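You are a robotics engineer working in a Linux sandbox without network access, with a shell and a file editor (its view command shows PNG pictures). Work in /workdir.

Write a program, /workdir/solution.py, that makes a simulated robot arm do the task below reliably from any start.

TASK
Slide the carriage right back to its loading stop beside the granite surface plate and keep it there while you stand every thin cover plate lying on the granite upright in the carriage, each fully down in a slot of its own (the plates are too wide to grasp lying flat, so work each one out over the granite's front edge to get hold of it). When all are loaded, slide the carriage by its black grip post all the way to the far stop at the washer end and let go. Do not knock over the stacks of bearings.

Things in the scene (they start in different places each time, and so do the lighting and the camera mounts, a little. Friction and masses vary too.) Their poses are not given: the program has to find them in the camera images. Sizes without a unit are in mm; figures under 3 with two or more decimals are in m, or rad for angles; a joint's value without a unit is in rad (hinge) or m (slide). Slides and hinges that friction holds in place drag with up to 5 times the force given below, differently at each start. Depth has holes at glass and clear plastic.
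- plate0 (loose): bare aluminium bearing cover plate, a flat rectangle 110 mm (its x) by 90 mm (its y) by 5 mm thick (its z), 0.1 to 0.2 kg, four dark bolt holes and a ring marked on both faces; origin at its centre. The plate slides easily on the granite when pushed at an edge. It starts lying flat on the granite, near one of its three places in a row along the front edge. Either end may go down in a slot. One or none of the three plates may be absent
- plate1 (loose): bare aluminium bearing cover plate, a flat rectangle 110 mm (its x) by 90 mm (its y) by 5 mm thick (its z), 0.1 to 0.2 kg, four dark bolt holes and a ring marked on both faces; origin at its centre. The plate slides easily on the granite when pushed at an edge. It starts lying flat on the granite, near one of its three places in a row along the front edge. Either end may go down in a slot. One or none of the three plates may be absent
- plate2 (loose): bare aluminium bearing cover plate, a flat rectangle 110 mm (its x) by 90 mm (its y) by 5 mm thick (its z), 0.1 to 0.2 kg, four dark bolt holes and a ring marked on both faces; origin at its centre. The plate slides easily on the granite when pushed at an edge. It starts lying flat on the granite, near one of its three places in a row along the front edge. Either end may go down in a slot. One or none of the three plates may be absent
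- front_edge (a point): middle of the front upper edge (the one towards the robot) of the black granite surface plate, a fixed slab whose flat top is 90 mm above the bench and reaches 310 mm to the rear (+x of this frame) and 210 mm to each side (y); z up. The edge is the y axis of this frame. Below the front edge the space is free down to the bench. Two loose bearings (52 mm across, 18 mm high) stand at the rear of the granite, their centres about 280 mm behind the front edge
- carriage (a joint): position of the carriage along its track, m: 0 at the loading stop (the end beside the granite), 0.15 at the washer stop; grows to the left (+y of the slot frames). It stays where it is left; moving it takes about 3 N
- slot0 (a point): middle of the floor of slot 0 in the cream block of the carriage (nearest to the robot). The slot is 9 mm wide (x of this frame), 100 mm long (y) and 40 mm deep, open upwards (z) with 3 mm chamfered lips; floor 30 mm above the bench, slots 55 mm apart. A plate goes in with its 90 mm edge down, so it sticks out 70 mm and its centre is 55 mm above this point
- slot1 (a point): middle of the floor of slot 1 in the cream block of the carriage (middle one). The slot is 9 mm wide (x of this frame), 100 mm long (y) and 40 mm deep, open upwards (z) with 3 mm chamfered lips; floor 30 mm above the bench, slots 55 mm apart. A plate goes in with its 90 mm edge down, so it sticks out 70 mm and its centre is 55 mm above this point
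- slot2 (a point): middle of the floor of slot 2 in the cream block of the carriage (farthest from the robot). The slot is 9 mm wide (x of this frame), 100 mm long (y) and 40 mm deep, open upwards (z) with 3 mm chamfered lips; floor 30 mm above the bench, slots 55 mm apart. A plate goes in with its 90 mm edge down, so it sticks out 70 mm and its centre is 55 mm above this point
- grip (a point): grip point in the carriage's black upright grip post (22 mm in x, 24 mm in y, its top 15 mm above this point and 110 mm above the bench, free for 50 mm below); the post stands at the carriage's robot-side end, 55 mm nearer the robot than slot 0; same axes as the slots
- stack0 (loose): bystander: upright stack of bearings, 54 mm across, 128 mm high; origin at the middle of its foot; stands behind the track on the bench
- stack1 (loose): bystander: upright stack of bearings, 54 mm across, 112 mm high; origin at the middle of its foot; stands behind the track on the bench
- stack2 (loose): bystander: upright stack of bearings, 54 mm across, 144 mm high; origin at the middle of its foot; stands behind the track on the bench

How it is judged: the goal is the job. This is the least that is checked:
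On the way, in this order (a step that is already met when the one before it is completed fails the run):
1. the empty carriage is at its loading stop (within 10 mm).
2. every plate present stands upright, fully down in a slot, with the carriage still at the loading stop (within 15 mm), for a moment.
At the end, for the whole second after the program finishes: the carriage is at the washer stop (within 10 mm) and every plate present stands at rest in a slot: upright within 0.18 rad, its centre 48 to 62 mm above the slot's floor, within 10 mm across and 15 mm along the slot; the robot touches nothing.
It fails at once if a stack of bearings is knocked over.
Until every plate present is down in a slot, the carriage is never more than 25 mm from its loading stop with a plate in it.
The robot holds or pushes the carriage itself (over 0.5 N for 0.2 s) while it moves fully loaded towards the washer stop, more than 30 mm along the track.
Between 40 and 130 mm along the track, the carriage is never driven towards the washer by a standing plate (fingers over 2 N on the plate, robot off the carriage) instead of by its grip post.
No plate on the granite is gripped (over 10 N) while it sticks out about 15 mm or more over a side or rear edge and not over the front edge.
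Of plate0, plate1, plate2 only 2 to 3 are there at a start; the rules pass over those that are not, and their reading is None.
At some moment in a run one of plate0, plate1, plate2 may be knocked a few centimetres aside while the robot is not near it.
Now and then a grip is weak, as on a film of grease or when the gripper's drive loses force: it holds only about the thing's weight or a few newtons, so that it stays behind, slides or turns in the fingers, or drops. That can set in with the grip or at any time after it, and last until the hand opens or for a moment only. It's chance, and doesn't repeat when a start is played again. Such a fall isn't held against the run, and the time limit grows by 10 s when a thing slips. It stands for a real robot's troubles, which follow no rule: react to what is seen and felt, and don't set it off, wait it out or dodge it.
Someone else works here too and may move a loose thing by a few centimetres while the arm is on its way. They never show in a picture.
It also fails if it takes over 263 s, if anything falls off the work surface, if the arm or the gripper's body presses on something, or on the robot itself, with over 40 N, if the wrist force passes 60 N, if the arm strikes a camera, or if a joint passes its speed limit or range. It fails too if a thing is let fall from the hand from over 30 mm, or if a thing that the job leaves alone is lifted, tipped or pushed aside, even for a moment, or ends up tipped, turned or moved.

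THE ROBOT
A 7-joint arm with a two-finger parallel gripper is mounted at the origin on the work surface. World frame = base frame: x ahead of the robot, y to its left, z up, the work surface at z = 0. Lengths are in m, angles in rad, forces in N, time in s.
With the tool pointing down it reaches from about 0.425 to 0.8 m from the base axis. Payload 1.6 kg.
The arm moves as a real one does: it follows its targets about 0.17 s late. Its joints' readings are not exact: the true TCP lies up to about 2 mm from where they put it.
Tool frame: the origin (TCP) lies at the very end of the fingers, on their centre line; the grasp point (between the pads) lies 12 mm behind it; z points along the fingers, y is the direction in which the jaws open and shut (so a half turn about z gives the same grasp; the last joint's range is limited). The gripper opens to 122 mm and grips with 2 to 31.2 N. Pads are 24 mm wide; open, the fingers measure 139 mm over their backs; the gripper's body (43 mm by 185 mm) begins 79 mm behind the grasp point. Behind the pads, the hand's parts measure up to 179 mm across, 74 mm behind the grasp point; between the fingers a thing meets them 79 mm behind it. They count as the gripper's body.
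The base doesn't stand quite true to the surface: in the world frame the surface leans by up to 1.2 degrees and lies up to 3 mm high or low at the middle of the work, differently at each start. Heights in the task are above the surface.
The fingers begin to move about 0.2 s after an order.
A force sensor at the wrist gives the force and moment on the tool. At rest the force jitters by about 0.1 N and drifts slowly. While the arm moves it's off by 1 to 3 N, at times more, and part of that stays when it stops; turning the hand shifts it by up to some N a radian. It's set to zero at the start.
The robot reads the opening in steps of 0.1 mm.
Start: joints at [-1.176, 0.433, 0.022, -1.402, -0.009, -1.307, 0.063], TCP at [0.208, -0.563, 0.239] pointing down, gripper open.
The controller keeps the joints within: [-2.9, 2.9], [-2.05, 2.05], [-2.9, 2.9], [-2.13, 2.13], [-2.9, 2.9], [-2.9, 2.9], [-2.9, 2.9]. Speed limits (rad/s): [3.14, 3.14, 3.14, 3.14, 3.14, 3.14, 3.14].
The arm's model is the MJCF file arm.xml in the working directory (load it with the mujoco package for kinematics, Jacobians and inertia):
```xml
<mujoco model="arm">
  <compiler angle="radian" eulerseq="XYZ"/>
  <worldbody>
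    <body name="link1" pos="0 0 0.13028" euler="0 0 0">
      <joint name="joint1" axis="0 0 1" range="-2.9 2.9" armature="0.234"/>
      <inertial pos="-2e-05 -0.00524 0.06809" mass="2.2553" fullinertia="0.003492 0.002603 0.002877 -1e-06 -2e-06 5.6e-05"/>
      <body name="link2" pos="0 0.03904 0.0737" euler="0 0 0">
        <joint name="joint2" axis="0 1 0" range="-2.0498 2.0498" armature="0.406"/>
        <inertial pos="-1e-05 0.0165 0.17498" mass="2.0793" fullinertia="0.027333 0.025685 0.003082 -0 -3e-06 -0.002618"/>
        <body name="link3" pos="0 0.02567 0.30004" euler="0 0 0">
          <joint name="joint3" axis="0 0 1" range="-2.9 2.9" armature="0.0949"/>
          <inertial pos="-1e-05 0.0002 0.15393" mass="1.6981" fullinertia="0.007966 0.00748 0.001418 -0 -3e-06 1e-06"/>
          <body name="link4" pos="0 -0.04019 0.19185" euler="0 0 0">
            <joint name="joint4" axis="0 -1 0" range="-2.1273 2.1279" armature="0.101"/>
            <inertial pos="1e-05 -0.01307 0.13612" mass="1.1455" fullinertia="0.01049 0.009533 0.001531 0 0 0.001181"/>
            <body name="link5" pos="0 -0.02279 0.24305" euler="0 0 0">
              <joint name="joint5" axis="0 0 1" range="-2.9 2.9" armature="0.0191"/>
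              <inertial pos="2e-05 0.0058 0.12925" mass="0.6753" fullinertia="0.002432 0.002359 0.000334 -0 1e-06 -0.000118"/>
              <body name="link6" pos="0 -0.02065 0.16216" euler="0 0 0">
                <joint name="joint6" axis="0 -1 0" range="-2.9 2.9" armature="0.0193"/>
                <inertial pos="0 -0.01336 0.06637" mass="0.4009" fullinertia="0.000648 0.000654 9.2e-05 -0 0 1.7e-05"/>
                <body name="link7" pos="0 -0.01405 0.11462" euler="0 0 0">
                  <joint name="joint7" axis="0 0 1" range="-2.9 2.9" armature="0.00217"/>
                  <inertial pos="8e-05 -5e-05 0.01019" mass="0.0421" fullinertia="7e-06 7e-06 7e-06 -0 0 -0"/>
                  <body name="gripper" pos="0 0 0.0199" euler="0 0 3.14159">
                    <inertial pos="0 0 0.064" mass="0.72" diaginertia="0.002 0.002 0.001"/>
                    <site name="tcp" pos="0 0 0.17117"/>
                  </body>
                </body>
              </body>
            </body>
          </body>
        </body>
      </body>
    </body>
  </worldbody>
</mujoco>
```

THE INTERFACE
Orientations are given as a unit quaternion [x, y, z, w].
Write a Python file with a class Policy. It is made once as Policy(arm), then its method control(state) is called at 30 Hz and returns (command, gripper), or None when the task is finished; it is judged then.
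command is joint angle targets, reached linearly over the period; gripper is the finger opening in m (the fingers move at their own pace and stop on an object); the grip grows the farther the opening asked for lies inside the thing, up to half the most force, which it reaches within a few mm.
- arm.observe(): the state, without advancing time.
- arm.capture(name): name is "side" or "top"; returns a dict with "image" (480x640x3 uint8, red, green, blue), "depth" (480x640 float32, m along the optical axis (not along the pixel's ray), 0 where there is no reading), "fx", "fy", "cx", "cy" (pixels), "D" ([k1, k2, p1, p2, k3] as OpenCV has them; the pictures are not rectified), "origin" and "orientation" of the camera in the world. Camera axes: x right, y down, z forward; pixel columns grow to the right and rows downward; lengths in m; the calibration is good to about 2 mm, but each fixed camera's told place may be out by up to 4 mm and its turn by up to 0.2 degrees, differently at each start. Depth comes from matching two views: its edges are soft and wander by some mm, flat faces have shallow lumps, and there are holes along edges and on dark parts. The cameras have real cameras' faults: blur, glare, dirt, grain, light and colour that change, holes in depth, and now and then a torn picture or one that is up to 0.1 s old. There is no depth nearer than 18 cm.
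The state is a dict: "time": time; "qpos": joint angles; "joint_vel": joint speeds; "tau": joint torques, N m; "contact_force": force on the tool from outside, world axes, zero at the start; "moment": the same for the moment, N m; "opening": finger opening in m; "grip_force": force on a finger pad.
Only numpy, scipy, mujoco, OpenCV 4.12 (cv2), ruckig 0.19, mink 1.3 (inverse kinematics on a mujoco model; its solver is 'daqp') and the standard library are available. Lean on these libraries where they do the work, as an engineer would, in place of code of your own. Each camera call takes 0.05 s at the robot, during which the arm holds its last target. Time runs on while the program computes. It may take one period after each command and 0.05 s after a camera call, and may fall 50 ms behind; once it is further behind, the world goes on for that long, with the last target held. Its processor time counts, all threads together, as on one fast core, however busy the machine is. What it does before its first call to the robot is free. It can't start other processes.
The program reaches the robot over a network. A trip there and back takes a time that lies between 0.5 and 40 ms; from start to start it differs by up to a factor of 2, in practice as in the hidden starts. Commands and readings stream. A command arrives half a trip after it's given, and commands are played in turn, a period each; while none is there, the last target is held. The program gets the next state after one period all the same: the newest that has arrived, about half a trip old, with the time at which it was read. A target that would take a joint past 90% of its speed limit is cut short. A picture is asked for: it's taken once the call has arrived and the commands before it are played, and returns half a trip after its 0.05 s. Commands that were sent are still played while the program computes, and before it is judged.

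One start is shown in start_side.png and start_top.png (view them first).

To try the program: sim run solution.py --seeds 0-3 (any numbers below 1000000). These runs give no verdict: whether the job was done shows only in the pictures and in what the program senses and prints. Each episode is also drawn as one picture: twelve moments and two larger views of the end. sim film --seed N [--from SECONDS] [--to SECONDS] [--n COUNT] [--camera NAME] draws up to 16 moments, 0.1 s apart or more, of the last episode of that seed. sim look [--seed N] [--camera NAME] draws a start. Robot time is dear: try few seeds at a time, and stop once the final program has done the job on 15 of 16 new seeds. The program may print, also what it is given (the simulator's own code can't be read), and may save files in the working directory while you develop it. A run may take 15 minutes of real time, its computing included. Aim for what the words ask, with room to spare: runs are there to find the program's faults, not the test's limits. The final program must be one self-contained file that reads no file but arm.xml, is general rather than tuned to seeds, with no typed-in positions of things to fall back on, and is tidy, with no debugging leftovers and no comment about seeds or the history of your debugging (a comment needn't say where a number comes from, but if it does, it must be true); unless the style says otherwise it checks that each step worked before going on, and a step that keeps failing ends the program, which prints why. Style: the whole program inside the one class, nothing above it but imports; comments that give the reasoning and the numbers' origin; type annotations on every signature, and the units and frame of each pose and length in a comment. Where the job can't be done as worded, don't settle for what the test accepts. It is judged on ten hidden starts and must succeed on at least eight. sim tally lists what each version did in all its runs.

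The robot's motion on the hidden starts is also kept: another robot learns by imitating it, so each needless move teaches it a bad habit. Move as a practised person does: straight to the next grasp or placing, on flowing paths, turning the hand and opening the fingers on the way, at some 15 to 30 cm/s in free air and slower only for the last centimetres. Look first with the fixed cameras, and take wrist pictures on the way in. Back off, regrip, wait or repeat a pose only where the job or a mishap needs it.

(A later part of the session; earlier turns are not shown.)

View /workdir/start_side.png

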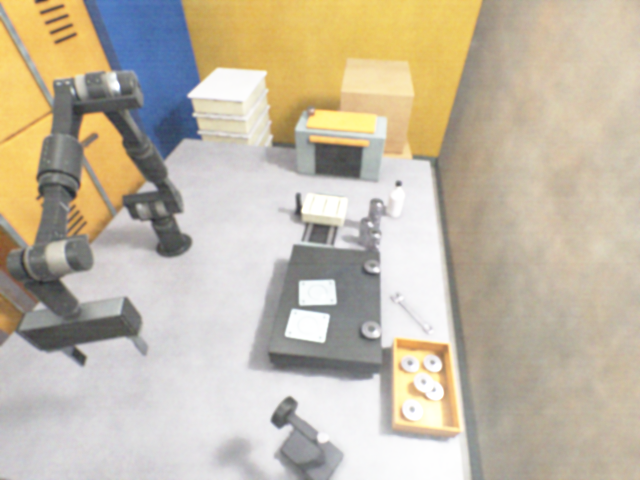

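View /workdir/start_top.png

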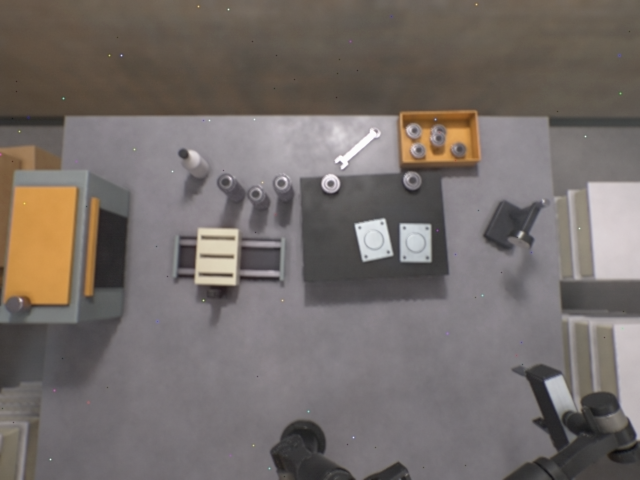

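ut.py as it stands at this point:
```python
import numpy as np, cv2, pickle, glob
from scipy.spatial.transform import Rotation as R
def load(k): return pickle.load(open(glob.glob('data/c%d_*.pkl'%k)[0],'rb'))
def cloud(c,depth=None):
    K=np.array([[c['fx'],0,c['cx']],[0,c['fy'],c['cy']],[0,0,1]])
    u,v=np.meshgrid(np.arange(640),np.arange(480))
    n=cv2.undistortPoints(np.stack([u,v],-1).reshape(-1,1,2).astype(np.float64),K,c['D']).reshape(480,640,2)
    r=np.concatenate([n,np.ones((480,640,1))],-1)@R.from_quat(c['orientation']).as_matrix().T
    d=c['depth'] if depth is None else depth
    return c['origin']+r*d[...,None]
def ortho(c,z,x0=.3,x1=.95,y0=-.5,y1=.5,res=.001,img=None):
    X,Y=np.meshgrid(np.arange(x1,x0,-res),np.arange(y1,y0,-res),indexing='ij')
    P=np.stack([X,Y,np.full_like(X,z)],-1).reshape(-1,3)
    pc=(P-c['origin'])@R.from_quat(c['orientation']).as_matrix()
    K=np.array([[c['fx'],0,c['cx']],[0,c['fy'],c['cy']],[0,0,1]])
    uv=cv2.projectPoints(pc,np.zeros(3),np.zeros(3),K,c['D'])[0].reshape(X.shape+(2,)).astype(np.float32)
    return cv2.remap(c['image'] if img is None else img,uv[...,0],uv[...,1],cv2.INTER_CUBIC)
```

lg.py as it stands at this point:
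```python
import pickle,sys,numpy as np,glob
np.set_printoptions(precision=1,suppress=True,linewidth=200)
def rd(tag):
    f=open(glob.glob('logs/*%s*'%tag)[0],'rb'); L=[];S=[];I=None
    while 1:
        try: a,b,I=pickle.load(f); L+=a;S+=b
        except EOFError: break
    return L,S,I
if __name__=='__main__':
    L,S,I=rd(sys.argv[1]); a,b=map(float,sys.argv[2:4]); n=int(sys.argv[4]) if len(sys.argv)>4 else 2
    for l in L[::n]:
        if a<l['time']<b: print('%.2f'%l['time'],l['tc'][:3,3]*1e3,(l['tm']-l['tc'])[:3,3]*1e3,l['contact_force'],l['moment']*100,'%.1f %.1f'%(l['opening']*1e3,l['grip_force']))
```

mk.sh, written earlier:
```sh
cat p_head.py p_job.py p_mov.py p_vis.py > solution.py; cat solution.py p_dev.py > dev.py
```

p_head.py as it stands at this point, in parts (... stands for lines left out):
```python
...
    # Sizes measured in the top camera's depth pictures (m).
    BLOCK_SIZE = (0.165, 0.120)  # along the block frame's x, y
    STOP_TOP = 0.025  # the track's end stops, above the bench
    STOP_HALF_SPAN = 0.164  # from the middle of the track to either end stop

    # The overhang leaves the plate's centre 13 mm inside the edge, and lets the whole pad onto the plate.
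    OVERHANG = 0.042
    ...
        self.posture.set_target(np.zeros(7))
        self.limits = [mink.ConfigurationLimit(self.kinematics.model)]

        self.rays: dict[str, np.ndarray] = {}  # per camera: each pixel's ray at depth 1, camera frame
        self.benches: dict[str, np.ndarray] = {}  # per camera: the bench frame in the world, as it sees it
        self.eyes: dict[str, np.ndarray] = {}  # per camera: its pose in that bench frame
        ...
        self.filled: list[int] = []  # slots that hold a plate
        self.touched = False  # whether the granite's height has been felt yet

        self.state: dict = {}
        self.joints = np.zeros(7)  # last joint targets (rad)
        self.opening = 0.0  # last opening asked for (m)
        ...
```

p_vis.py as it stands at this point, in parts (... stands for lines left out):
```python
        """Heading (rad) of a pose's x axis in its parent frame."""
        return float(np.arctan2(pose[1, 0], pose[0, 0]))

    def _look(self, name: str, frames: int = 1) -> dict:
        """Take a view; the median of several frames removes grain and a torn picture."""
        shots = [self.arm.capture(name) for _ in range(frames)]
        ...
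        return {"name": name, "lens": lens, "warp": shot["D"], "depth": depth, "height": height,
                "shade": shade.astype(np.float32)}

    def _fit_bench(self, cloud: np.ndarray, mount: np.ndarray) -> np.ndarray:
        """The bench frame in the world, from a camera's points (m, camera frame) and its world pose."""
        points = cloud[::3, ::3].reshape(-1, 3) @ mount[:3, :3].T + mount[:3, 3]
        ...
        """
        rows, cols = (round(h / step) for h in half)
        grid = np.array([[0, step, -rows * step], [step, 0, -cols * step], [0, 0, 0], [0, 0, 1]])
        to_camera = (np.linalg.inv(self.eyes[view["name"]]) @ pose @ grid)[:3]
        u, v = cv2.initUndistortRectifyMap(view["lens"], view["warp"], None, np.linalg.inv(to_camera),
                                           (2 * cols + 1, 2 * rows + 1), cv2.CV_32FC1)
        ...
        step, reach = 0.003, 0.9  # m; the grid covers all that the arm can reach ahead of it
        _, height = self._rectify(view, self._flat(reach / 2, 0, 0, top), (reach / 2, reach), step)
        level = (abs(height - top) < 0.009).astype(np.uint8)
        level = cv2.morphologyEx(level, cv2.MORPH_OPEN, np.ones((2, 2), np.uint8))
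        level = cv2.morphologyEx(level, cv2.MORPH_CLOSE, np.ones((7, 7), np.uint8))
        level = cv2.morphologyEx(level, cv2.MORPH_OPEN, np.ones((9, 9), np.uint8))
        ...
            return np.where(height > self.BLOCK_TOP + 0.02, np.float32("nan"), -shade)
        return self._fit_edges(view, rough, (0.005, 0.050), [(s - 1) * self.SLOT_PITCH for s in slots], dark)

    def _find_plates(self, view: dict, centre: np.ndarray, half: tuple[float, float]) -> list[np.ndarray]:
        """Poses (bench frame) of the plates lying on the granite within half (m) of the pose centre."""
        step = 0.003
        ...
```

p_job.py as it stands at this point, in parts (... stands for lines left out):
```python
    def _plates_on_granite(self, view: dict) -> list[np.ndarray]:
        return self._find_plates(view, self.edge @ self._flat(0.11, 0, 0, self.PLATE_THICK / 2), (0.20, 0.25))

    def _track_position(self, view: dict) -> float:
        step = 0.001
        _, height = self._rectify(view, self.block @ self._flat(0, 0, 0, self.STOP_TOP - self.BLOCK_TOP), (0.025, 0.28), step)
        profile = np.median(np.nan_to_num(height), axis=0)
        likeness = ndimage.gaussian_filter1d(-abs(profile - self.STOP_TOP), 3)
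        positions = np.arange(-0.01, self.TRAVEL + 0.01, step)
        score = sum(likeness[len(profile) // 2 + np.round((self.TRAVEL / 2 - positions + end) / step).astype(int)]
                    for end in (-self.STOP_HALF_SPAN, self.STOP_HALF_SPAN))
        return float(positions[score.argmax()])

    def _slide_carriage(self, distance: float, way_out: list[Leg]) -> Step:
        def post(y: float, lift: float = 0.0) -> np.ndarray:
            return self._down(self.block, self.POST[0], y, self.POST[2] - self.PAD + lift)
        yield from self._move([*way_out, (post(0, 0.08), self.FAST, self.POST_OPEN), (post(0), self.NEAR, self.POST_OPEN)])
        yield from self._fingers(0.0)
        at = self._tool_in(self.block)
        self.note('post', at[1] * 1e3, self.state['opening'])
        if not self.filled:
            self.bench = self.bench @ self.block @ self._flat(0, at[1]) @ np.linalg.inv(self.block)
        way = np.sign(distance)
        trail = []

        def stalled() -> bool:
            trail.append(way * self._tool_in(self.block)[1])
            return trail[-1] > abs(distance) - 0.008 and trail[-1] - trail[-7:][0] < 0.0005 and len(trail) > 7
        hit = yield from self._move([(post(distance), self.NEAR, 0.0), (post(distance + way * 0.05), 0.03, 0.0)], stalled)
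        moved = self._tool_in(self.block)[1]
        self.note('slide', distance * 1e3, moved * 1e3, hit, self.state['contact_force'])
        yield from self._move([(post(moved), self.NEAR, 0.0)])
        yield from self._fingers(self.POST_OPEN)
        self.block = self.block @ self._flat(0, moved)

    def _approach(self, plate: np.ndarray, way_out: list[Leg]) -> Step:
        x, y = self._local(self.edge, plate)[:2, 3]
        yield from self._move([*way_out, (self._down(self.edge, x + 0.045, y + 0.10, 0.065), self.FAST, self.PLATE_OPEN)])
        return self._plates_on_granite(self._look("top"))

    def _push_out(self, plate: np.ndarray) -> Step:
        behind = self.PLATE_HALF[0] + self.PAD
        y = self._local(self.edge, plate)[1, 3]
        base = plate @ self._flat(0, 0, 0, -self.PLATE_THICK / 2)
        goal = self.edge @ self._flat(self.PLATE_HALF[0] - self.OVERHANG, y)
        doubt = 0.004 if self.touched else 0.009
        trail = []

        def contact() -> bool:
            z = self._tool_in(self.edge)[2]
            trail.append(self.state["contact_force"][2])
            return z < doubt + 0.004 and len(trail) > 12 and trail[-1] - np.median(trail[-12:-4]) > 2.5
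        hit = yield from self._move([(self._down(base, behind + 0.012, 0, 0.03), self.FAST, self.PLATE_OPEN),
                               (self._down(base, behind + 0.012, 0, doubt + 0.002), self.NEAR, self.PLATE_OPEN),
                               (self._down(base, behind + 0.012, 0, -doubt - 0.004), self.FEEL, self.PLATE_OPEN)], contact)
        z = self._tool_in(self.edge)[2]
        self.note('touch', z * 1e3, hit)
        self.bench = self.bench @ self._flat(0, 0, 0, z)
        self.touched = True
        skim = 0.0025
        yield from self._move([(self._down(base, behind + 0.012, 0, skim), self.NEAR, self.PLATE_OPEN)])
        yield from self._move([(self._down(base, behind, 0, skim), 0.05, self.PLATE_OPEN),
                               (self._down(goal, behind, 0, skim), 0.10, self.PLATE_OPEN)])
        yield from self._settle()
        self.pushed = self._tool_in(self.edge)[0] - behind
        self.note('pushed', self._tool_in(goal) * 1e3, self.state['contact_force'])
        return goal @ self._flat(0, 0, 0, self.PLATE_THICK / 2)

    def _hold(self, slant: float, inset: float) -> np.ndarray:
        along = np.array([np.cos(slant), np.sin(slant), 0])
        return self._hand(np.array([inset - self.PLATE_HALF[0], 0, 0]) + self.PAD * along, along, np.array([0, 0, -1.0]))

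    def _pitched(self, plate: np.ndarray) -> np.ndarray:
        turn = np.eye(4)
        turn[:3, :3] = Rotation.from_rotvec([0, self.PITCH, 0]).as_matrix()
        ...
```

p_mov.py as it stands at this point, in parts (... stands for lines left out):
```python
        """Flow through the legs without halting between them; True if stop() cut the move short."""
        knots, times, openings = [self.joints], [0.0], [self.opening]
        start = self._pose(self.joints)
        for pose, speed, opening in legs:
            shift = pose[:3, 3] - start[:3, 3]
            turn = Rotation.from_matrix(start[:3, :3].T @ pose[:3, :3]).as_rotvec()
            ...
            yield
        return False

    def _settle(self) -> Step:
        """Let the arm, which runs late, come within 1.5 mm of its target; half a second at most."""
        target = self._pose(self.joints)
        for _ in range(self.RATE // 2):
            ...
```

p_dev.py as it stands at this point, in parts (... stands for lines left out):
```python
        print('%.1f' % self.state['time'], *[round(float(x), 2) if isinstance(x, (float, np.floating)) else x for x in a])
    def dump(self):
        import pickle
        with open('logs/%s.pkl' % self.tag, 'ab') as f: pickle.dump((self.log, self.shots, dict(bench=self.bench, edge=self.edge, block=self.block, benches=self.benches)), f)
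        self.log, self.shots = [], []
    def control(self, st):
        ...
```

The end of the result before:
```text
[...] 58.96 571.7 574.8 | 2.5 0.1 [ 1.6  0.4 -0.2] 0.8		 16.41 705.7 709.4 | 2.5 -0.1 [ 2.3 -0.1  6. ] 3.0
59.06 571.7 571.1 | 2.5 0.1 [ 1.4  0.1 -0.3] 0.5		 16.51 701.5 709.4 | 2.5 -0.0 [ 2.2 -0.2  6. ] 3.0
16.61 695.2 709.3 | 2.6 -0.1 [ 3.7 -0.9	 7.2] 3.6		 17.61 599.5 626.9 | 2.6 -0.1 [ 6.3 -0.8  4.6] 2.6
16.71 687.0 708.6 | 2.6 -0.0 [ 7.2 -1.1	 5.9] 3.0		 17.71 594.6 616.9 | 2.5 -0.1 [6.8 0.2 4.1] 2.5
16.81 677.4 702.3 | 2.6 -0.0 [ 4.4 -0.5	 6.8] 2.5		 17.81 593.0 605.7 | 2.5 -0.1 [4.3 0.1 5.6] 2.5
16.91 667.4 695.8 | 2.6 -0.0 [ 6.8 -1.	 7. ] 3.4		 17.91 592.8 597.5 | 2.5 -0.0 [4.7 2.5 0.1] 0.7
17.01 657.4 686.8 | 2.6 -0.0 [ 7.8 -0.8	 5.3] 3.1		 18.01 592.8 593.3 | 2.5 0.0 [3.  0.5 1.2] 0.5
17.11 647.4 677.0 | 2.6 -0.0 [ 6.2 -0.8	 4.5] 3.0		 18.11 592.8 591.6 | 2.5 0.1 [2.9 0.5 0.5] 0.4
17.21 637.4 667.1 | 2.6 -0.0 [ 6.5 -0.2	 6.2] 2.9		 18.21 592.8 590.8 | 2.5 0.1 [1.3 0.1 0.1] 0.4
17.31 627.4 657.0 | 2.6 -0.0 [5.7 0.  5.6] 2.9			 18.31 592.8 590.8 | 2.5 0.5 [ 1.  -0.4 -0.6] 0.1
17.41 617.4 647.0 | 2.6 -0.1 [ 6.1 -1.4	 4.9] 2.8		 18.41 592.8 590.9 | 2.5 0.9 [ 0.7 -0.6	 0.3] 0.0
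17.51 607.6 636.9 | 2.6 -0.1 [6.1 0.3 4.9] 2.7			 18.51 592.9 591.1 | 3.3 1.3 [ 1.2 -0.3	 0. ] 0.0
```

```bash
cd /workdir; cat > an5.py <<'E'
from ut import *
from lg import rd
from solution import Policy
ims=[]
for tag,ts in (('17851_9684',(55,61,98,104)),('17851_9685',(55,62,98,105)),('17676_7423',(25,31,41)),('17676_7422',(25,))):
    L,S,I=rd(tag)
    class A:
        def capture(s,n): return s.c
    a=A();P=Policy(a);a.c=S[0][2];P._look('top')
    for t in ts:
        a.c=min(S,key=lambda s:abs(s[0]-t))[2]; v=P._look('top')
        blk=I['block'] if tag!='17676_7422' else I['block']@P._flat(0,-.159)
        s,h=P._rectify(v,blk@P._flat(0,0,0,.035),(.12,.1),.0006)
        hh=cv2.applyColorMap(np.clip(np.nan_to_num(h)/.16*255,0,255).astype(np.uint8),cv2.COLORMAP_TURBO)
        ims.append(np.vstack([cv2.cvtColor(np.clip(s,0,255).astype(np.uint8),8),hh]))
cv2.imwrite('a.png',np.vstack([np.hstack(ims[:6]),np.hstack(ims[6:])]))
E
python an5.py
```

View /workdir/a.png

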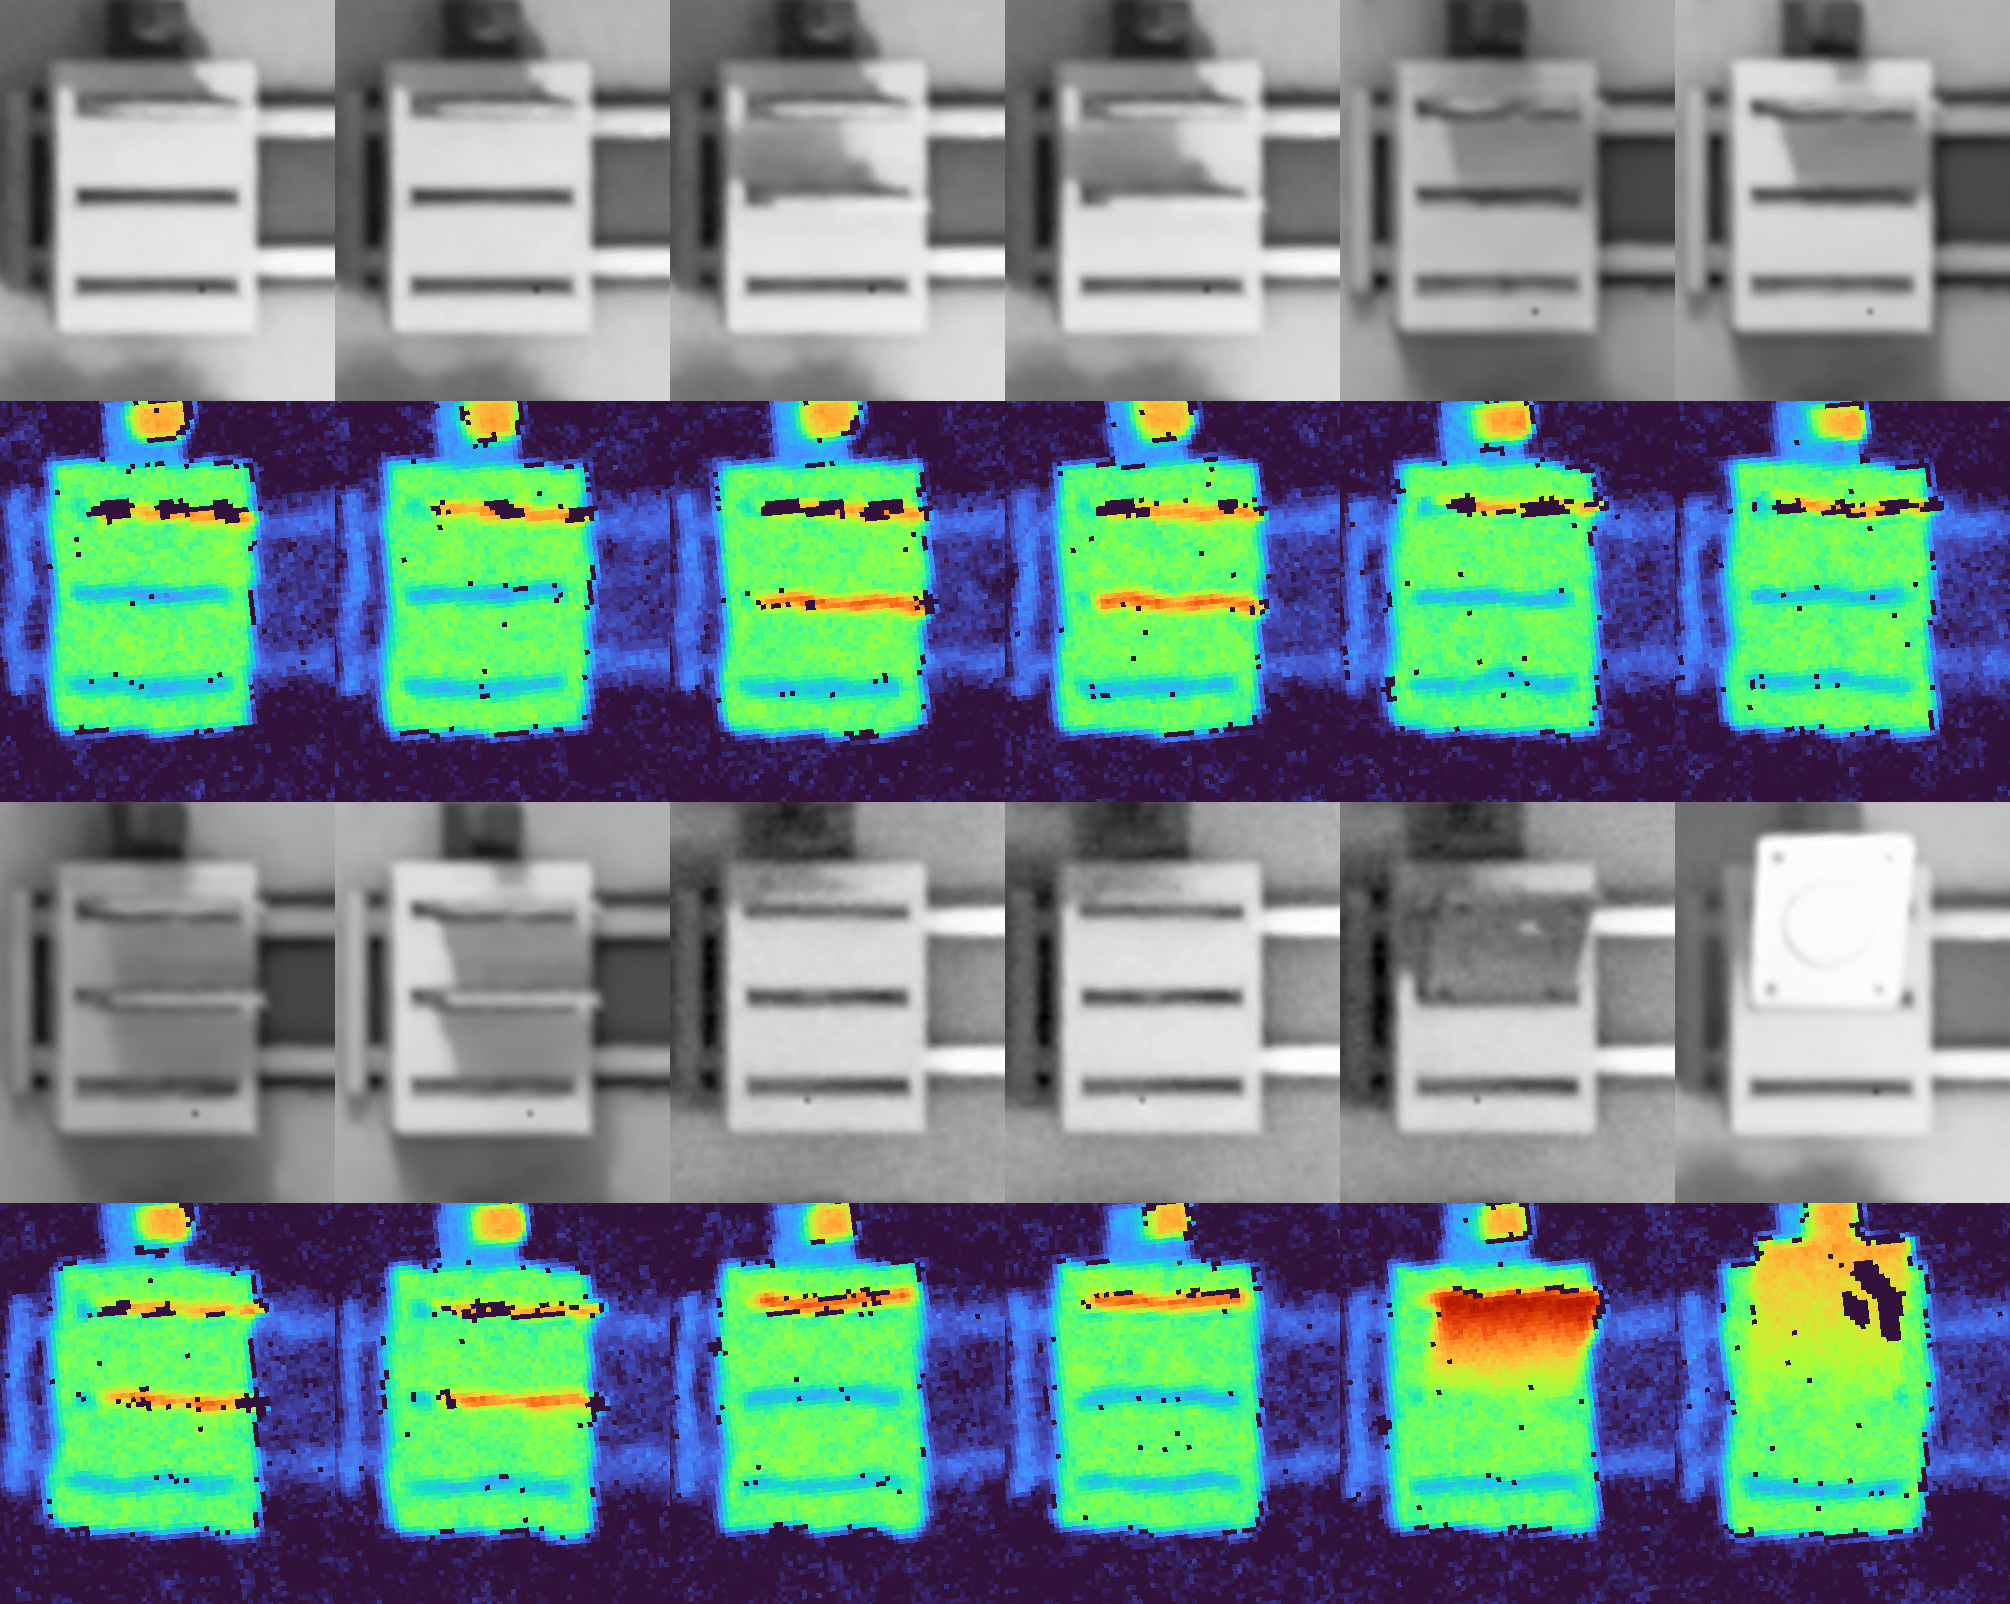

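```bash
cd /workdir; python - <<'E'
s=open('p_head.py').read()
a=s.index("        self.rays: dict"); b=s.index("        self.state: dict")
s=s[:a]+'''        self.rays: Optional[np.ndarray] = None  # each pixel's ray at depth 1, camera frame
        self.eye = np.eye(4)  # pose of the camera
        self.bench = np.eye(4)  # the bench frame in the world; the arm corrects it by touch
        self.edge = np.eye(4)  # pose of the edge frame
        self.block = np.eye(4)  # pose of the block frame
        self.home = np.eye(4)  # pose of the block frame at the loading stop
        self.filled: set[int] = set()  # slots that hold a plate
        self.felt_post = self.felt_granite = False  # which corrections by touch have been made

        self.way_out: list[Policy.Leg] = []  # legs that free the hand; the next move begins with them
'''+s[b:]
s=s.replace('''    STOP_HALF_SPAN = 0.164  # from the middle of the track to either end stop
''','''    STOPS = (-0.080, 0.248)  # the ridges of the two end stops: y in the block frame at the loading stop
''')
open('p_head.py','w').write(s)

s=open('p_vis.py').read()
a=s.index("    def _look("); b=s.index("    def _fit_bench")
s=s[:a]+'''    def _look(self, frames: int = 1) -> dict:
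        """A view from the top camera; the median of several frames removes grain and a torn picture.

        The side camera is not used: it looks at the granite at a slant and is often blinded by glare.
        """
        shots = [self.arm.capture("top") for _ in range(frames)]
        shot = shots[0]
        lens = np.array([[shot["fx"], 0, shot["cx"]], [0, shot["fy"], shot["cy"]], [0, 0, 1]])
        # Blue is the last channel to burn out on the cream block, and as good as any on the metal.
        shade = np.sort([s["image"][..., 2] for s in shots], axis=0)[frames // 2]
        depth = np.sort([s["depth"] for s in shots], axis=0)[frames // 2]
        depth = np.where(depth > 0, depth, np.float32("nan"))
        if self.rays is None:
            xy = cv2.initInverseRectificationMap(lens, shot["D"], None, np.eye(3), depth.shape[::-1], cv2.CV_32FC1)
            self.rays = np.dstack([*xy, np.ones_like(depth)])
            mount = np.eye(4)  # pose of the camera in the world
            mount[:3] = np.c_[Rotation.from_quat(shot["orientation"]).as_matrix(), shot["origin"]]
            self.bench = self._fit_bench(self.rays * depth[..., None], mount)
            self.eye = self._local(self.bench, mount)
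        height = depth * (self.rays @ np.float32(self.eye[2, :3])) + np.float32(self.eye[2, 3])
        return {"lens": lens, "warp": shot["D"], "shade": np.float32(shade), "height": height}

'''+s[b:]
s=s.replace('(np.linalg.inv(self.eyes[view["name"]]) @ pose @ grid)[:3]','(self._local(self.eye, pose) @ grid)[:3]')
s=s.replace('cv2.MORPH_OPEN, np.ones((2, 2)','cv2.MORPH_OPEN, np.ones((3, 3)')
a=s.index("    def _find_plates(")
s=s[:a]+'''    def _track_position(self, view: dict) -> float:
        """How far (m) the empty carriage stands from its loading stop, from the two end stops' ridges."""
        step = 0.001
        level = self.block @ self._flat(0, 0, 0, self.STOP_TOP - self.BLOCK_TOP)
        _, height = self._rectify(view, level, (0.025, 0.28), step)  # the strip between the rails
        likeness = ndimage.gaussian_filter1d(-abs(np.median(np.nan_to_num(height), axis=0) - self.STOP_TOP), 3)
        positions = np.arange(-0.01, self.TRAVEL + 0.01, step)
        score = sum(likeness[len(likeness) // 2 + np.round((stop - positions) / step).astype(int)]
                    for stop in self.STOPS)
        return float(positions[score.argmax()])

    def _read_slot(self, view: dict, slot: int) -> str:
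        """Whether a slot is "empty" (a groove in depth), "filled" (a thin ridge) or "covered"."""
        # The grid runs through the middle of the part of a plate that sticks out.
        _, height = self._rectify(view, self._mouth(slot) @ self._flat(0, 0, 0, 0.035), (0.030, 0.030), 0.002)
        rise = height - self.BLOCK_TOP
        line, flanks = rise[8:-8], np.r_[rise[:4], rise[-4:]]  # within 14 mm of the slot; 24 to 30 mm from it
        ridge = np.mean((line > 0.018).any(axis=0))
        groove = np.mean((line < -0.010).any(axis=0))
        if groove > 0.6 and ridge < 0.2:
            return "empty"
        # Depth has holes all along a plate's thin edge, so a part of the ridge is enough.
        return "filled" if ridge > 0.25 and np.mean(flanks > 0.012) < 0.2 else "covered"

    def _find_plates(self, view: dict, centre: np.ndarray, half: tuple[float, float]) -> list[np.ndarray]:
        """Poses of the plates lying on the granite within half (m) of the pose centre, along its x, y."""
        step = 0.003
        shade, height = self._rectify(view, centre, half, step)
        level = abs(height - self.GRANITE_TOP - 0.003) < 0.010
        if not level.any():
            return []
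        stone = np.percentile(shade[level], 25)
        metal = max(np.percentile(shade[level], 96), stone + 30)
        # +1 for bright metal at the granite's height, -1 for stone or a drop, 0 where the view is blocked.
        vote = np.clip(4 * (shade - stone) / (metal - stone) - 2.4, -1, 1)
        vote = np.where(height < self.GRANITE_TOP - 0.02, -1, vote)
        vote = np.float32(np.where(height > self.GRANITE_TOP + 0.02, 0, vote))
        x, y = np.mgrid[-27:28, -27:28] * step
        yaws = np.radians(np.arange(-90, 90, 6))
        scores = []  # per yaw and place: 1 for a bright face inside a dark rim
        for yaw in yaws:
            out = np.maximum(abs(x * np.cos(yaw) + y * np.sin(yaw)) - self.PLATE_HALF[0],
                             abs(y * np.cos(yaw) - x * np.sin(yaw)) - self.PLATE_HALF[1])
            face, rim = out < 0, (out > 0.002) & (out < 0.010)
            template = np.float32(0.6 * face / face.sum() - 0.4 * rim / rim.sum())
            scores.append(cv2.filter2D(vote, -1, template, borderType=cv2.BORDER_CONSTANT))
        scores = np.array(scores)

        def bright(shade: np.ndarray, height: np.ndarray) -> np.ndarray:
            return np.where(abs(height - self.GRANITE_TOP) > 0.02, np.float32("nan"), shade)

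        def refine(turn: int, row: int, col: int) -> tuple[np.ndarray, float]:
            offset = (np.array([row, col]) - np.array(vote.shape) // 2) * step
            return self._fit_edges(view, centre @ self._flat(*offset, yaws[turn]), self.PLATE_HALF, [0.0], bright)

        plates = []
        rows, cols = np.indices(vote.shape)
        while scores.max() > 0.5:
            turn, row, col = np.unravel_index(scores.argmax(), scores.shape)
            distance = np.hypot(rows - row, cols - col) * step
            pose, found = refine(turn, row, col)
            if found < 0.9:  # where glare joins two plates, a quarter turn scores nearly as well
                turn = (turn + len(yaws) // 2) % len(yaws)
                other = refine(turn, *np.unravel_index((scores[turn] * (distance < 0.025)).argmax(), vote.shape))
                pose, found = other if other[1] > found + 0.1 else (pose, found)
            if found > 0.35:
                plates.append(pose)
            scores[:, distance < 0.075] = 0  # two plates' centres are at least a plate's width apart
        return plates
'''
open('p_vis.py','w').write(s)

s=open('p_mov.py').read()
s=s.replace('''        for pose, speed, opening in legs:''','''        legs, self.way_out = self.way_out + legs, []
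        for pose, speed, opening in legs:''')
s=s.replace('''    def _settle(self) -> Step:
        """Let the arm, which runs late, come within 1.5 mm of its target; half a second at most."""''','''    def _settle(self, within: float) -> Step:
        """Let the arm, which runs late, come this near (m) to its target; half a second at most."""''').replace("< 0.0015:","< within:")
open('p_mov.py','w').write(s)
E
cat > p_job.py <<'E'

    # ------------------------------------------------------------------ the job

    def _job(self) -> Step:
        """The whole task. Every round starts with a look, so a mishap just leads to another round."""
        plates = self._survey()
        count = len(plates)
        yield from self._slide_carriage(0.0)
        for _ in range(count + 1 + 2 * self.TRIES):
            # Look from where the next thing to do begins, or from out of the way if that is unknown.
            if len(self.filled) >= count:
                viewpoint = self._down(self.block, self.POST[0], 0, 0.10)
            elif plates:
                # 100 mm short of the plate, the forearm does not yet hide it.
                x, y = self._local(self.edge, plates[0])[:2, 3]
                viewpoint = self._down(self.edge, x + 0.045, y + 0.10, 0.07)
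            else:
                viewpoint = self._down(self.home, self.POST[0], self.TRAVEL, 0.15)
            clear_view = not plates and len(self.filled) < count
            yield from self._move([(viewpoint, self.FAST, self.PLATE_OPEN)])
            plates = self._take_stock(self._look())
            self.note('stock', len(plates), self.filled, self._position() * 1e3)
            if self._position() > 0.007:
                yield from self._slide_carriage(0.0)
            elif plates:
                plates = yield from self._load(plates)
            elif len(self.filled) >= count:
                yield from self._slide_carriage(self.TRAVEL)
                yield from self._move([])
                yield from self._settle(0.005)
                return
            elif clear_view:
                yield from self._retrieve()
        raise RuntimeError(f"only {len(self.filled)} of {count} plates are loaded after repeated tries")

    def _retrieve(self) -> Step:
        raise RuntimeError('stray')
        yield

    def _survey(self) -> list[np.ndarray]:
        """Find the granite, the carriage and its track; returns the plates' poses, leftmost first."""
        for _ in range(self.TRIES):
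            view = self._look(3)
            granite = self._find_slab(view, self.GRANITE_TOP, tuple(2 * h for h in self.GRANITE_HALF))
            block = self._find_slab(view, self.BLOCK_TOP, self.BLOCK_SIZE)
            if granite is None or block is None:
                continue
            granite, outline = self._fit_granite(view, granite)
            self.block, slots = self._fit_slots(view, block, [0, 1, 2])
            self.edge = granite @ self._flat(-self.GRANITE_HALF[0], 0)
            self.home = self.block @ self._flat(0, -self._track_position(view))
            plates = self._take_stock(view)
            self.note('survey', outline, slots, len(plates))
            if outline > 0.5 and slots > 0.6 and 2 <= len(plates) <= 3:
                return plates
        raise RuntimeError("the granite, the carriage and two or three plates were not all found")

    def _take_stock(self, view: dict) -> list[np.ndarray]:
        """Update the carriage's place and load; returns the poses of plates on the granite, leftmost first."""
        block = self._find_slab(view, self.BLOCK_TOP, self.BLOCK_SIZE)
        if block is not None and abs(self._local(self.block, block)[1, 3]) > 0.005:
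            self.block = self.block @ self._flat(0, self._local(self.block, block)[1, 3])
        slots = {slot: self._read_slot(view, slot) for slot in range(3)}
        self.note('slots', list(slots.values()), None if block is None else self._local(self.block, block)[:2, 3] * 1e3)
        self.filled = {slot for slot in slots if slots[slot] == "filled"}
        self.empty = [slot for slot in slots if slots[slot] == "empty"]
        if self.empty:
            block, found = self._fit_slots(view, self.block, self.empty)
            if found > 0.7:
                self.block = self.block @ self._flat(0, self._local(self.block, block)[1, 3])
        # From 90 mm before the front edge to the rear edge, and a little beyond the sides.
        plates = self._find_plates(view, self.edge @ self._flat(0.11, 0, 0, self.PLATE_THICK / 2), (0.20, 0.25))
        return sorted(plates, key=lambda plate: -plate[1, 3])

    def _position(self) -> float:
        """How far (m) the carriage is from its loading stop."""
        return float(self._local(self.home, self.block)[1, 3])

    def _mouth(self, slot: int) -> np.ndarray:
        """Pose of the middle of a slot's mouth, with the block frame's axes."""
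        return self.block @ self._flat((slot - 1) * self.SLOT_PITCH, 0)

    def _correct(self, frame: np.ndarray, x: float, z: float) -> None:
        """Take in that the arm finds things x and z (m, along a frame's axes) from where the camera has them."""
        self.bench = self.bench @ frame @ self._flat(x, 0, 0, z) @ np.linalg.inv(frame)

    def _slide_carriage(self, goal: float) -> Step:
        """Take the carriage by its post and slide it against the stop at goal (m along the track)."""
        for _ in range(self.TRIES):
            # The first grip has the jaws across the track: the yielding arm then centres on the post and so
            # learns the slots' x, which the camera alone gives too roughly for a plate's 2 mm of play each
            # way. Later grips have them along the track, where even a weak grip cannot slip.
            turn = 0.0 if self.felt_post else np.pi / 2
            grip = self.home @ self._flat(self.POST[0], 0, 0, self.POST[2] - self.PAD)
            start = self._position()
            way = np.sign(goal - start)
            trail: list[float] = []

            def post(y: float, z: float = 0.0) -> np.ndarray:
                return self._down(grip @ self._flat(0, y, turn), 0, 0, z)

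            def arrived() -> bool:
                trail.append(way * (self._tool_in(grip)[1] - slack - goal))  # m past the goal
                stalled = len(trail) > 6 and trail[-1] - trail[-6] < 0.0005
                return (stalled and trail[-1] > -0.007) or trail[-1] > 0.008 or self.state["opening"] < 0.015

            yield from self._move([(post(start, 0.07), self.FAST, self.POST_OPEN), (post(start), self.NEAR, self.POST_OPEN)])
            yield from self._fingers(0.0)
            across, slack = (self._tool_in(grip) - (0, start, 0))[:2]
            self.note('post', across * 1e3, slack * 1e3, self.state['opening'] * 1e3, self.state['contact_force'])
            reached = False
            if 0.018 < self.state["opening"] < 0.028:  # the post measures 22 by 24 mm
                if not self.felt_post:
                    self._correct(grip, across, 0)
                # The arm gives some 0.7 N a mm, so the target must run well past the stop to beat 15 N of drag.
                reached = yield from self._move([(post(goal), self.NEAR, 0.0), (post(goal + way * 0.05), 0.03, 0.0)], arrived)
                reached = reached and self.state["opening"] > 0.015
                y = self._tool_in(grip)[1]
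                self.note('slide', start * 1e3, (y - slack) * 1e3, reached, self.state['contact_force'], self._tool_in(grip)[0] * 1e3)
                yield from self._move([(post(y), self.NEAR, 0.0)])  # take the strain off before letting go
            self.felt_post = True
            yield from self._fingers(self.POST_OPEN)
            self.way_out = [self._rise(0.07, self.POST_OPEN)]
            if reached:
                self.block = self.home @ self._flat(0, goal)
                return
            yield from self._move([])
            self._take_stock(self._look())
        raise RuntimeError("the carriage would not slide to its stop")

    def _load(self, plates: list[np.ndarray]) -> Step:
        """Try to bring the first plate into a slot; returns the poses of the plates known to be left."""
        plate = plates[0]
        lying = self._local(self.edge, plate)
        if abs(self._yaw(lying)) > 0.5 or lying[0, 3] > 0.16:
            yield from self._twist(plate)
            return plates
        if not self._sticks_out(plate):
            plate = yield from self._push_out(plate)
        slant = yield from self._reach_round(plate)
        plates = self._take_stock(self._look())
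        seen = [p for p in plates if np.linalg.norm(self._local(plate, p)[:2, 3]) < 0.02 and self._sticks_out(p)]
        self.note('seen', [(self._local(plate, p)[:2, 3] * 1e3, round(np.degrees(self._yaw(self._local(plate, p))), 1)) for p in plates], np.degrees(slant))
        if not seen or not self.empty:
            self.way_out = [self._rise(0.10, self.PLATE_OPEN)]
            return plates
        held = yield from self._pinch(seen[0], slant)
        slot = self.empty[0]
        if (yield from self._insert(held, slot)):
            self.filled.add(slot)
            return [p for p in plates if p is not seen[0]]
        if self._holding():
            yield from self._lay_back(seen[0], held, slot)
        else:
            self.way_out = [self._rise(max(0.0, 0.27 - self._pose(self.joints)[2, 3]), self.SLOT_OPEN)]
        return []

    def _overhang(self, plate: np.ndarray) -> float:
        """How far (m) the middle of a plate's near end lies out over the front edge."""
        return -float((self._local(self.edge, plate) @ self._flat(-self.PLATE_HALF[0], 0))[0, 3])

    def _sticks_out(self, plate: np.ndarray) -> bool:
        """Whether a plate lies far enough out, and square enough, for the middle of a pad to bear on it."""
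        return self._overhang(plate) > 0.033 and abs(self._yaw(self._local(self.edge, plate))) < 0.2

    def _holding(self) -> bool:
        """Whether there is a plate between the shut fingers."""
        return self.state["opening"] > self.PLATE_THICK / 2

    def _bump(self, below: float) -> Callable[[], bool]:
        """A test for a descent: has the tool, once under this height (m), been stopped from below?"""
        heights: list[float] = []
        forces: list[float] = []

        def bumped() -> bool:
            heights.append(self._pose(self.state["qpos"])[2, 3])
            forces.append(self.state["contact_force"][2])
            # The force reading wanders by 1 to 3 N in motion, so the tool must have stalled as well.
            return (len(heights) > 8 and heights[-1] < below and heights[-3] - heights[-1] < 0.0005
                    and forces[-1] - np.median(forces[-20:-4]) > 2.5)
        return bumped

    def _twist(self, plate):
        raise RuntimeError('twist')
        yield

    def _push_out(self, plate: np.ndarray) -> Step:
        """Push a plate out over the front edge, squaring it with two fingertips; returns its new pose."""
        start = plate @ self._flat(self.PLATE_HALF[0] + self.PAD, 0, 0, -self.PLATE_THICK / 2)
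        goal = self.edge @ self._flat(self.PLATE_HALF[0] - self.OVERHANG, self._local(self.edge, plate)[1, 3])
        gap, skim = 0.010, 0.002  # m: behind the plate on landing, and above the granite
        legs = [(self._down(start, gap, 0, 0.03), self.FAST, self.PLATE_OPEN)]
        if not self.felt_granite:
            # The camera's heights can be 8 mm out, more than a plate is thick: feel for the granite once.
            legs += [(self._down(start, gap, 0, 0.010), self.NEAR, self.PLATE_OPEN),
                     (self._down(start, gap, 0, -0.016), self.FEEL, self.PLATE_OPEN)]
            if not (yield from self._move(legs, self._bump(self.GRANITE_TOP + 0.012))):
                raise RuntimeError("the fingers did not find the granite")
            self.note('touch', self._tool_in(start)[2] * 1e3)
            self._correct(start, 0, self._tool_in(start)[2])
            self.felt_granite = True
            # The joints go on pressing unless the fingers are lifted well clear.
            yield from self._move([(self._down(start, gap, 0, 0.010), self.NEAR, self.PLATE_OPEN)])
            legs = []
        yield from self._move([*legs, (self._down(start, gap, 0, skim), 0.06, self.PLATE_OPEN)])
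        yield from self._move([(self._down(start, 0, 0, skim), 0.05, self.PLATE_OPEN),
                               (self._down(goal, self.PLATE_HALF[0] + self.PAD + 0.010, 0, skim), self.NEAR, self.PLATE_OPEN),
                               (self._down(goal, self.PLATE_HALF[0] + self.PAD, 0, skim), 0.04, self.PLATE_OPEN)])
        yield from self._settle(0.003)
        self.note('pushed', self._tool_in(goal) * 1e3, self.state['contact_force'])
        self.way_out = [(self._down(goal, self.PLATE_HALF[0] + self.PAD + 0.004, 0, 0.04), 0.2, self.PLATE_OPEN)]
        return goal @ self._flat(0, 0, 0, self.PLATE_THICK / 2)

    def _hold(self, slant: float, inset: float) -> np.ndarray:
        """Tool pose in the plate frame: pads on the centre line, inset (m) from the near end.

        The fingers lie in the plate's plane and come from the right, slant (rad) off its length. Held on
        its centre line, an upright plate has no wish to turn in the fingers.
        """
        along = np.array([np.cos(slant), np.sin(slant), 0])
        return self._hand(np.array([inset - self.PLATE_HALF[0], 0, 0]) + self.PAD * along, along, np.array([0, 0, -1.0]))

    def _pitched(self, plate: np.ndarray) -> np.ndarray:
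        """Pose of a lying plate once the shutting fingers have tipped it up about its rear edge."""
        turn = np.eye(4)
        turn[:3, :3] = Rotation.from_rotvec([0, self.PITCH, 0]).as_matrix()
        return plate @ self._flat(self.PLATE_HALF[0], 0) @ turn @ self._flat(-self.PLATE_HALF[0], 0)

    def _backed_off(self, plate: np.ndarray, held: np.ndarray) -> np.ndarray:
        """Tool pose drawn back along the fingers from a grasp, until they clear the plate's corner by 15 mm."""
        return self._pitched(plate) @ held @ self._flat(0, 0, 0, -0.045 - self.PLATE_HALF[1] * held[1, 2])

    def _reach_round(self, plate: np.ndarray) -> Step:
        """Bring the hand level and in front of an overhanging plate; returns its slant (rad)."""
        # Head on, the wrist would be nearer to the shoulder than the elbow can fold (2.13 rad).
        for slant in np.radians(np.arange(25, 80, 5)):
            held = self._hold(slant, 0.018)
            ready = self._backed_off(plate, held)
            if all(abs(self._solve(pose, self.joints)[3]) < 2.02 for pose in (self._pitched(plate) @ held, ready)):
                break
        yield from self._move([(self._flat(0, 0, 0, 0.06) @ ready, self.FAST, self.PLATE_OPEN), (ready, 0.2, self.PLATE_OPEN)])
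        return slant

    def _pinch(self, plate: np.ndarray, slant: float) -> Step:
        """Shut the fingers on a plate's overhang; returns the tool's pose in the plate frame."""
        # A slanted pad's corner reaches 17 mm past the grasp point; 5 mm more keep it off the granite.
        held = self._hold(slant, min(0.018, self._overhang(plate) - 0.022))
        grasp = self._pitched(plate) @ held
        yield from self._move([(grasp @ self._flat(0, 0, 0, -0.012), 0.15, self.PLATE_OPEN), (grasp, 0.05, self.PLATE_OPEN)])
        yield from self._settle(0.004)
        yield from self._fingers(0.0)
        self.note('pinch', self.state['opening'] * 1e3, self.state['grip_force'], self.state['contact_force'], (self._tool_in(self._pitched(plate)) - held[:3, 3]) * 1e3)
        held[:2, 3] = self._tool_in(self._pitched(plate))[:2]
        return held

    def _over_slot(self, slot: int, held: np.ndarray, x: float, y: float, z: float) -> np.ndarray:
        """Tool pose that holds the plate upright, the middle of its foot at x, y, z (m) from a slot's mouth."""
        upright = np.array([[0, 0, 1, x], [0, 1, 0, y], [-1, 0, 0, z + self.PLATE_HALF[0]], [0, 0, 0, 1.0]])
        return self._mouth(slot) @ upright @ held

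    def _insert(self, held: np.ndarray, slot: int) -> Step:
        """Swing the held plate upright, stand it in a slot and let go; False if it is lost or will not go in."""
        def over(x: float, y: float, z: float) -> np.ndarray:
            return self._over_slot(slot, held, x, y, z)

        def foot() -> np.ndarray:
            """Middle of the plate's foot (m) from the slot's mouth, by the joints' readings."""
            shift = self._pose(self.state["qpos"]) @ np.linalg.inv(over(0, 0, 0))
            return self._local(self._mouth(slot), shift @ self._mouth(slot))[:3, 3]

        # The plate is upright before it reaches the carriage, and comes in edgewise along the slot's line.
        legs = [self._rise(0.04, 0.0), (over(0, -0.125, 0.06), self.FAST, 0.0), (over(0, 0, 0.04), 0.2, 0.0),
                (over(0, 0, 0.010), 0.10, 0.0), (over(0, 0, -0.005), 0.03, 0.0)]
        x = y = 0.0
        sweeps = [0.0, -0.005, 0.005]  # m along the slot
        for _ in range(2 * self.TRIES):
            bumped = self._bump(over(0, 0, 0.03)[2, 3])
            legs += [(over(x, y, -0.034), 0.06, 0.0), (over(x, y, -0.052), self.FEEL, 0.0)]
            yield from self._move(legs, lambda: not self._holding() or (bumped() and abs(foot()[1]) < 0.02))
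            self.note('insert', foot() * 1e3, self.state['contact_force'], self.state['opening'] * 1e3, self.state['grip_force'])
            if not self._holding():
                return False
            stopped = foot()[2]
            # A plate that has slid in the fingers meets the floor early, but never this early.
            if stopped < -0.012:
                self._correct(self.block, x, 0)
                self.joints = self.joints
                yield from self._move([(over(x, y, stopped), self.NEAR, 0.0)])
                yield from self._fingers(self.SLOT_OPEN)
                self.way_out = [self._rise(0.06, self.SLOT_OPEN)]
                return True
            # It stands on the lip, which does not guide it in: draw it across the slot until it sinks.
            while sweeps:
                y = sweeps[0]
                before = foot()[0]
                if (yield from self._move([(over(side, y, stopped - 0.004), 0.015, 0.0) for side in (-0.009, 0.007)],
                                          lambda: foot()[2] < stopped - 0.002 or not self._holding())):
                    break
                sweeps.pop(0)
            else:
                return False
            x = foot()[0] + 0.001 * np.sign(foot()[0] - before)
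            self.note('swept', foot() * 1e3, x * 1e3, y)
            legs = [(over(x, y, stopped - 0.010), 0.03, 0.0)]
        return False

    def _lay_back(self, plate: np.ndarray, held: np.ndarray, slot: int) -> Step:
        """Put a plate that sits badly in the fingers back where it was pinched, to take it afresh."""
        grasp = self._pitched(plate) @ held
        yield from self._move([(self._over_slot(slot, held, 0, 0, 0.06), self.NEAR, 0.0),
                               (self._over_slot(slot, held, 0, -0.125, 0.08), 0.2, 0.0),
                               (self._flat(0, 0, 0, 0.05) @ grasp, self.FAST, 0.0), (grasp, 0.06, 0.0)])
        yield from self._fingers(self.PLATE_OPEN)
        ready = self._backed_off(plate, held) @ self._flat(0, 0, 0, -0.015)
        self.way_out = [(ready, self.NEAR, self.PLATE_OPEN), (self._flat(0, 0, 0, 0.15) @ ready, self.FAST, self.PLATE_OPEN)]
E
sed -i 's/, benches=self.benches//' p_dev.py; sh mk.sh
cat > an6.py <<'E'
from ut import *
from lg import rd
from solution import Policy
np.set_printoptions(precision=1,suppress=True,linewidth=170)
Policy.note=lambda s,*a: print('  ',*a)
class Arm:
    def __init__(s,d,n): s.d=d; s.i=0; s.n=n
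    def capture(s,n): s.i+=1; return s.d[s.n][s.i%4]
for k in range(10):
    P=Policy(Arm(load(k),'top')); a=P._survey()
    S=Policy(Arm(load(k),'side')); v=S._look(); b=sorted(S._find_plates(v,P.edge@P._flat(.11,0,0,.0025),(.2,.25)),key=lambda p:-p[1,3])
    print(k,P._position(),len(a),len(b),[(P._local(x,y)[:2,3]*1e3,round(np.degrees(P._yaw(P._local(x,y))))) for x,y in zip(a,b)])
for tag,ts in (('17851_9684',(55,61,98,104)),('17851_9685',(55,62,98,105)),('17676_7423',(25,31,41)),('17676_7422',(25,))):
    L,S,I=rd(tag)
    class A:
        def capture(s,n): return s.c
    a=A();P=Policy(a);a.c=S[0][2];P._survey()
    for t in ts:
        a.c=min(S,key=lambda s:abs(s[0]-t))[2]; print(t,len(P._take_stock(P._look())),P._position())
E
python an6.py
```

```text
   slots ['empty', 'empty', 'empty'] [ 0.2 -2.4]
   survey 0.9166666666666666 1.0 2
0 0.08799438592392173 2 2 [(array([7.7, 3.6]), 91), (array([-6.7,  0.5]), 0)]
   slots ['empty', 'empty', 'empty'] [ 1.  -2.5]
   survey 0.9236111111111112 1.0 2
1 0.09501528755301211 2 2 [(array([ 3. , -7.3]), 0), (array([ 1.8, -7.8]), 0)]
   slots ['empty', 'empty', 'empty'] [-1.6 -4.3]
   survey 0.8819444444444444 1.0 3
2 0.05498728793490268 3 3 [(array([1.1, 3.6]), 0), (array([-0.4,  4.2]), -1), (array([-0.2,  4.7]), 0)]
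   slots ['empty', 'empty', 'empty'] [ 1.2 -0.2]
   survey 0.9236111111111112 1.0 3
3 0.10799655192518343 3 3 [(array([0.2, 0.7]), 0), (array([0.7, 1. ]), 0), (array([1.3, 1.4]), 0)]
   slots ['empty', 'empty', 'empty'] [ 0.2 -1.3]
   survey 0.8958333333333334 1.0 2
4 0.0649963389282224 2 2 [(array([15.3,  4.7]), 90), (array([16.1,  4.6]), -89)]
   slots ['empty', 'empty', 'empty'] [-0.9 -4.8]
   survey 0.8333333333333334 1.0 3
5 0.06403007133612867 3 3 [(array([-18.6,   4.5]), -90), (array([-1.2,  4.4]), 0), (array([-1.5,  3.7]), 0)]
   slots ['empty', 'empty', 'empty'] [ 1.7 -1.4]
   survey 0.9444444444444444 1.0 3
6 0.06299946465462807 3 3 [(array([7.5, 2.1]), 91), (array([9.1, 5. ]), -90), (array([-7.7,  4.5]), 0)]
   slots ['empty', 'empty', 'empty'] [-2.1  0.2]
   survey 0.8333333333333334 1.0 3
7 0.06799546044248045 3 3 [(array([-1.9, -1.3]), 0), (array([-1.4, -0.3]), 0), (array([-1.4, -1.2]), 0)]
   slots ['empty', 'empty', 'empty'] [-0.4 -3.5]
   survey 0.9097222222222222 1.0 3
8 0.08300157381211962 3 3 [(array([-2.4,  2.8]), 0), (array([-1.8,  3.6]), 0), (array([-2.6,  3.8]), 0)]
   slots ['empty', 'empty', 'empty'] [ 0.2 -0.1]
   survey 0.9513888888888888 1.0 3
9 0.06201162131763424 3 3 [(array([3.8, 2. ]), 0), (array([2.9, 3. ]), 0), (array([1.7, 4.1]), 0)]
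   slots ['empty', 'empty', 'empty'] [-0.2 -2.8]
   survey 0.8194444444444444 1.0 3
   slots ['filled', 'empty', 'empty'] [-1.1  0. ]
55 2 -0.0010635151650554564
   slots ['filled', 'empty', 'empty'] [-0.2 -3.7]
61 2 -0.0011377017871248007
   slots ['filled', 'filled', 'empty'] [ 1.4 -1.3]
98 1 -0.0012415748514057467
   slots ['filled', 'filled', 'empty'] [-1.5 -2.5]
104 1 -0.0011249849536041912
   slots ['empty', 'empty', 'empty'] [ 1.9 -0.5]
   survey 0.8888888888888888 1.0 3
   slots ['filled', 'empty', 'empty'] [-0.5  0. ]
55 2 0.00012016287932944958
   slots ['filled', 'empty', 'empty'] [-0.5 -2.8]
62 2 0.00011535673720983186
   slots ['filled', 'filled', 'empty'] [ 0.  -4.2]
98 1 2.979446513898254e-05
   slots ['filled', 'filled', 'empty'] [ 0.7 -2.7]
105 1 0.0004657193933775283
   slots ['empty', 'empty', 'empty'] [-0.3 -0.9]
   survey 0.9027777777777778 1.0 3
   slots ['filled', 'empty', 'empty'] [-0.5  0. ]
25 2 0.00234073207626348
   slots ['filled', 'empty', 'empty'] [-1.8 -0.9]
31 2 0.0020001738397977253
   slots ['covered', 'covered', 'empty'] None
41 0 0.001981919431926382
   slots ['empty', 'empty', 'empty'] [-0.2 -2.8]
   survey 0.8194444444444444 1.0 3
   slots ['empty', 'empty', 'empty'] None
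25 2 0.055001026300477374
```

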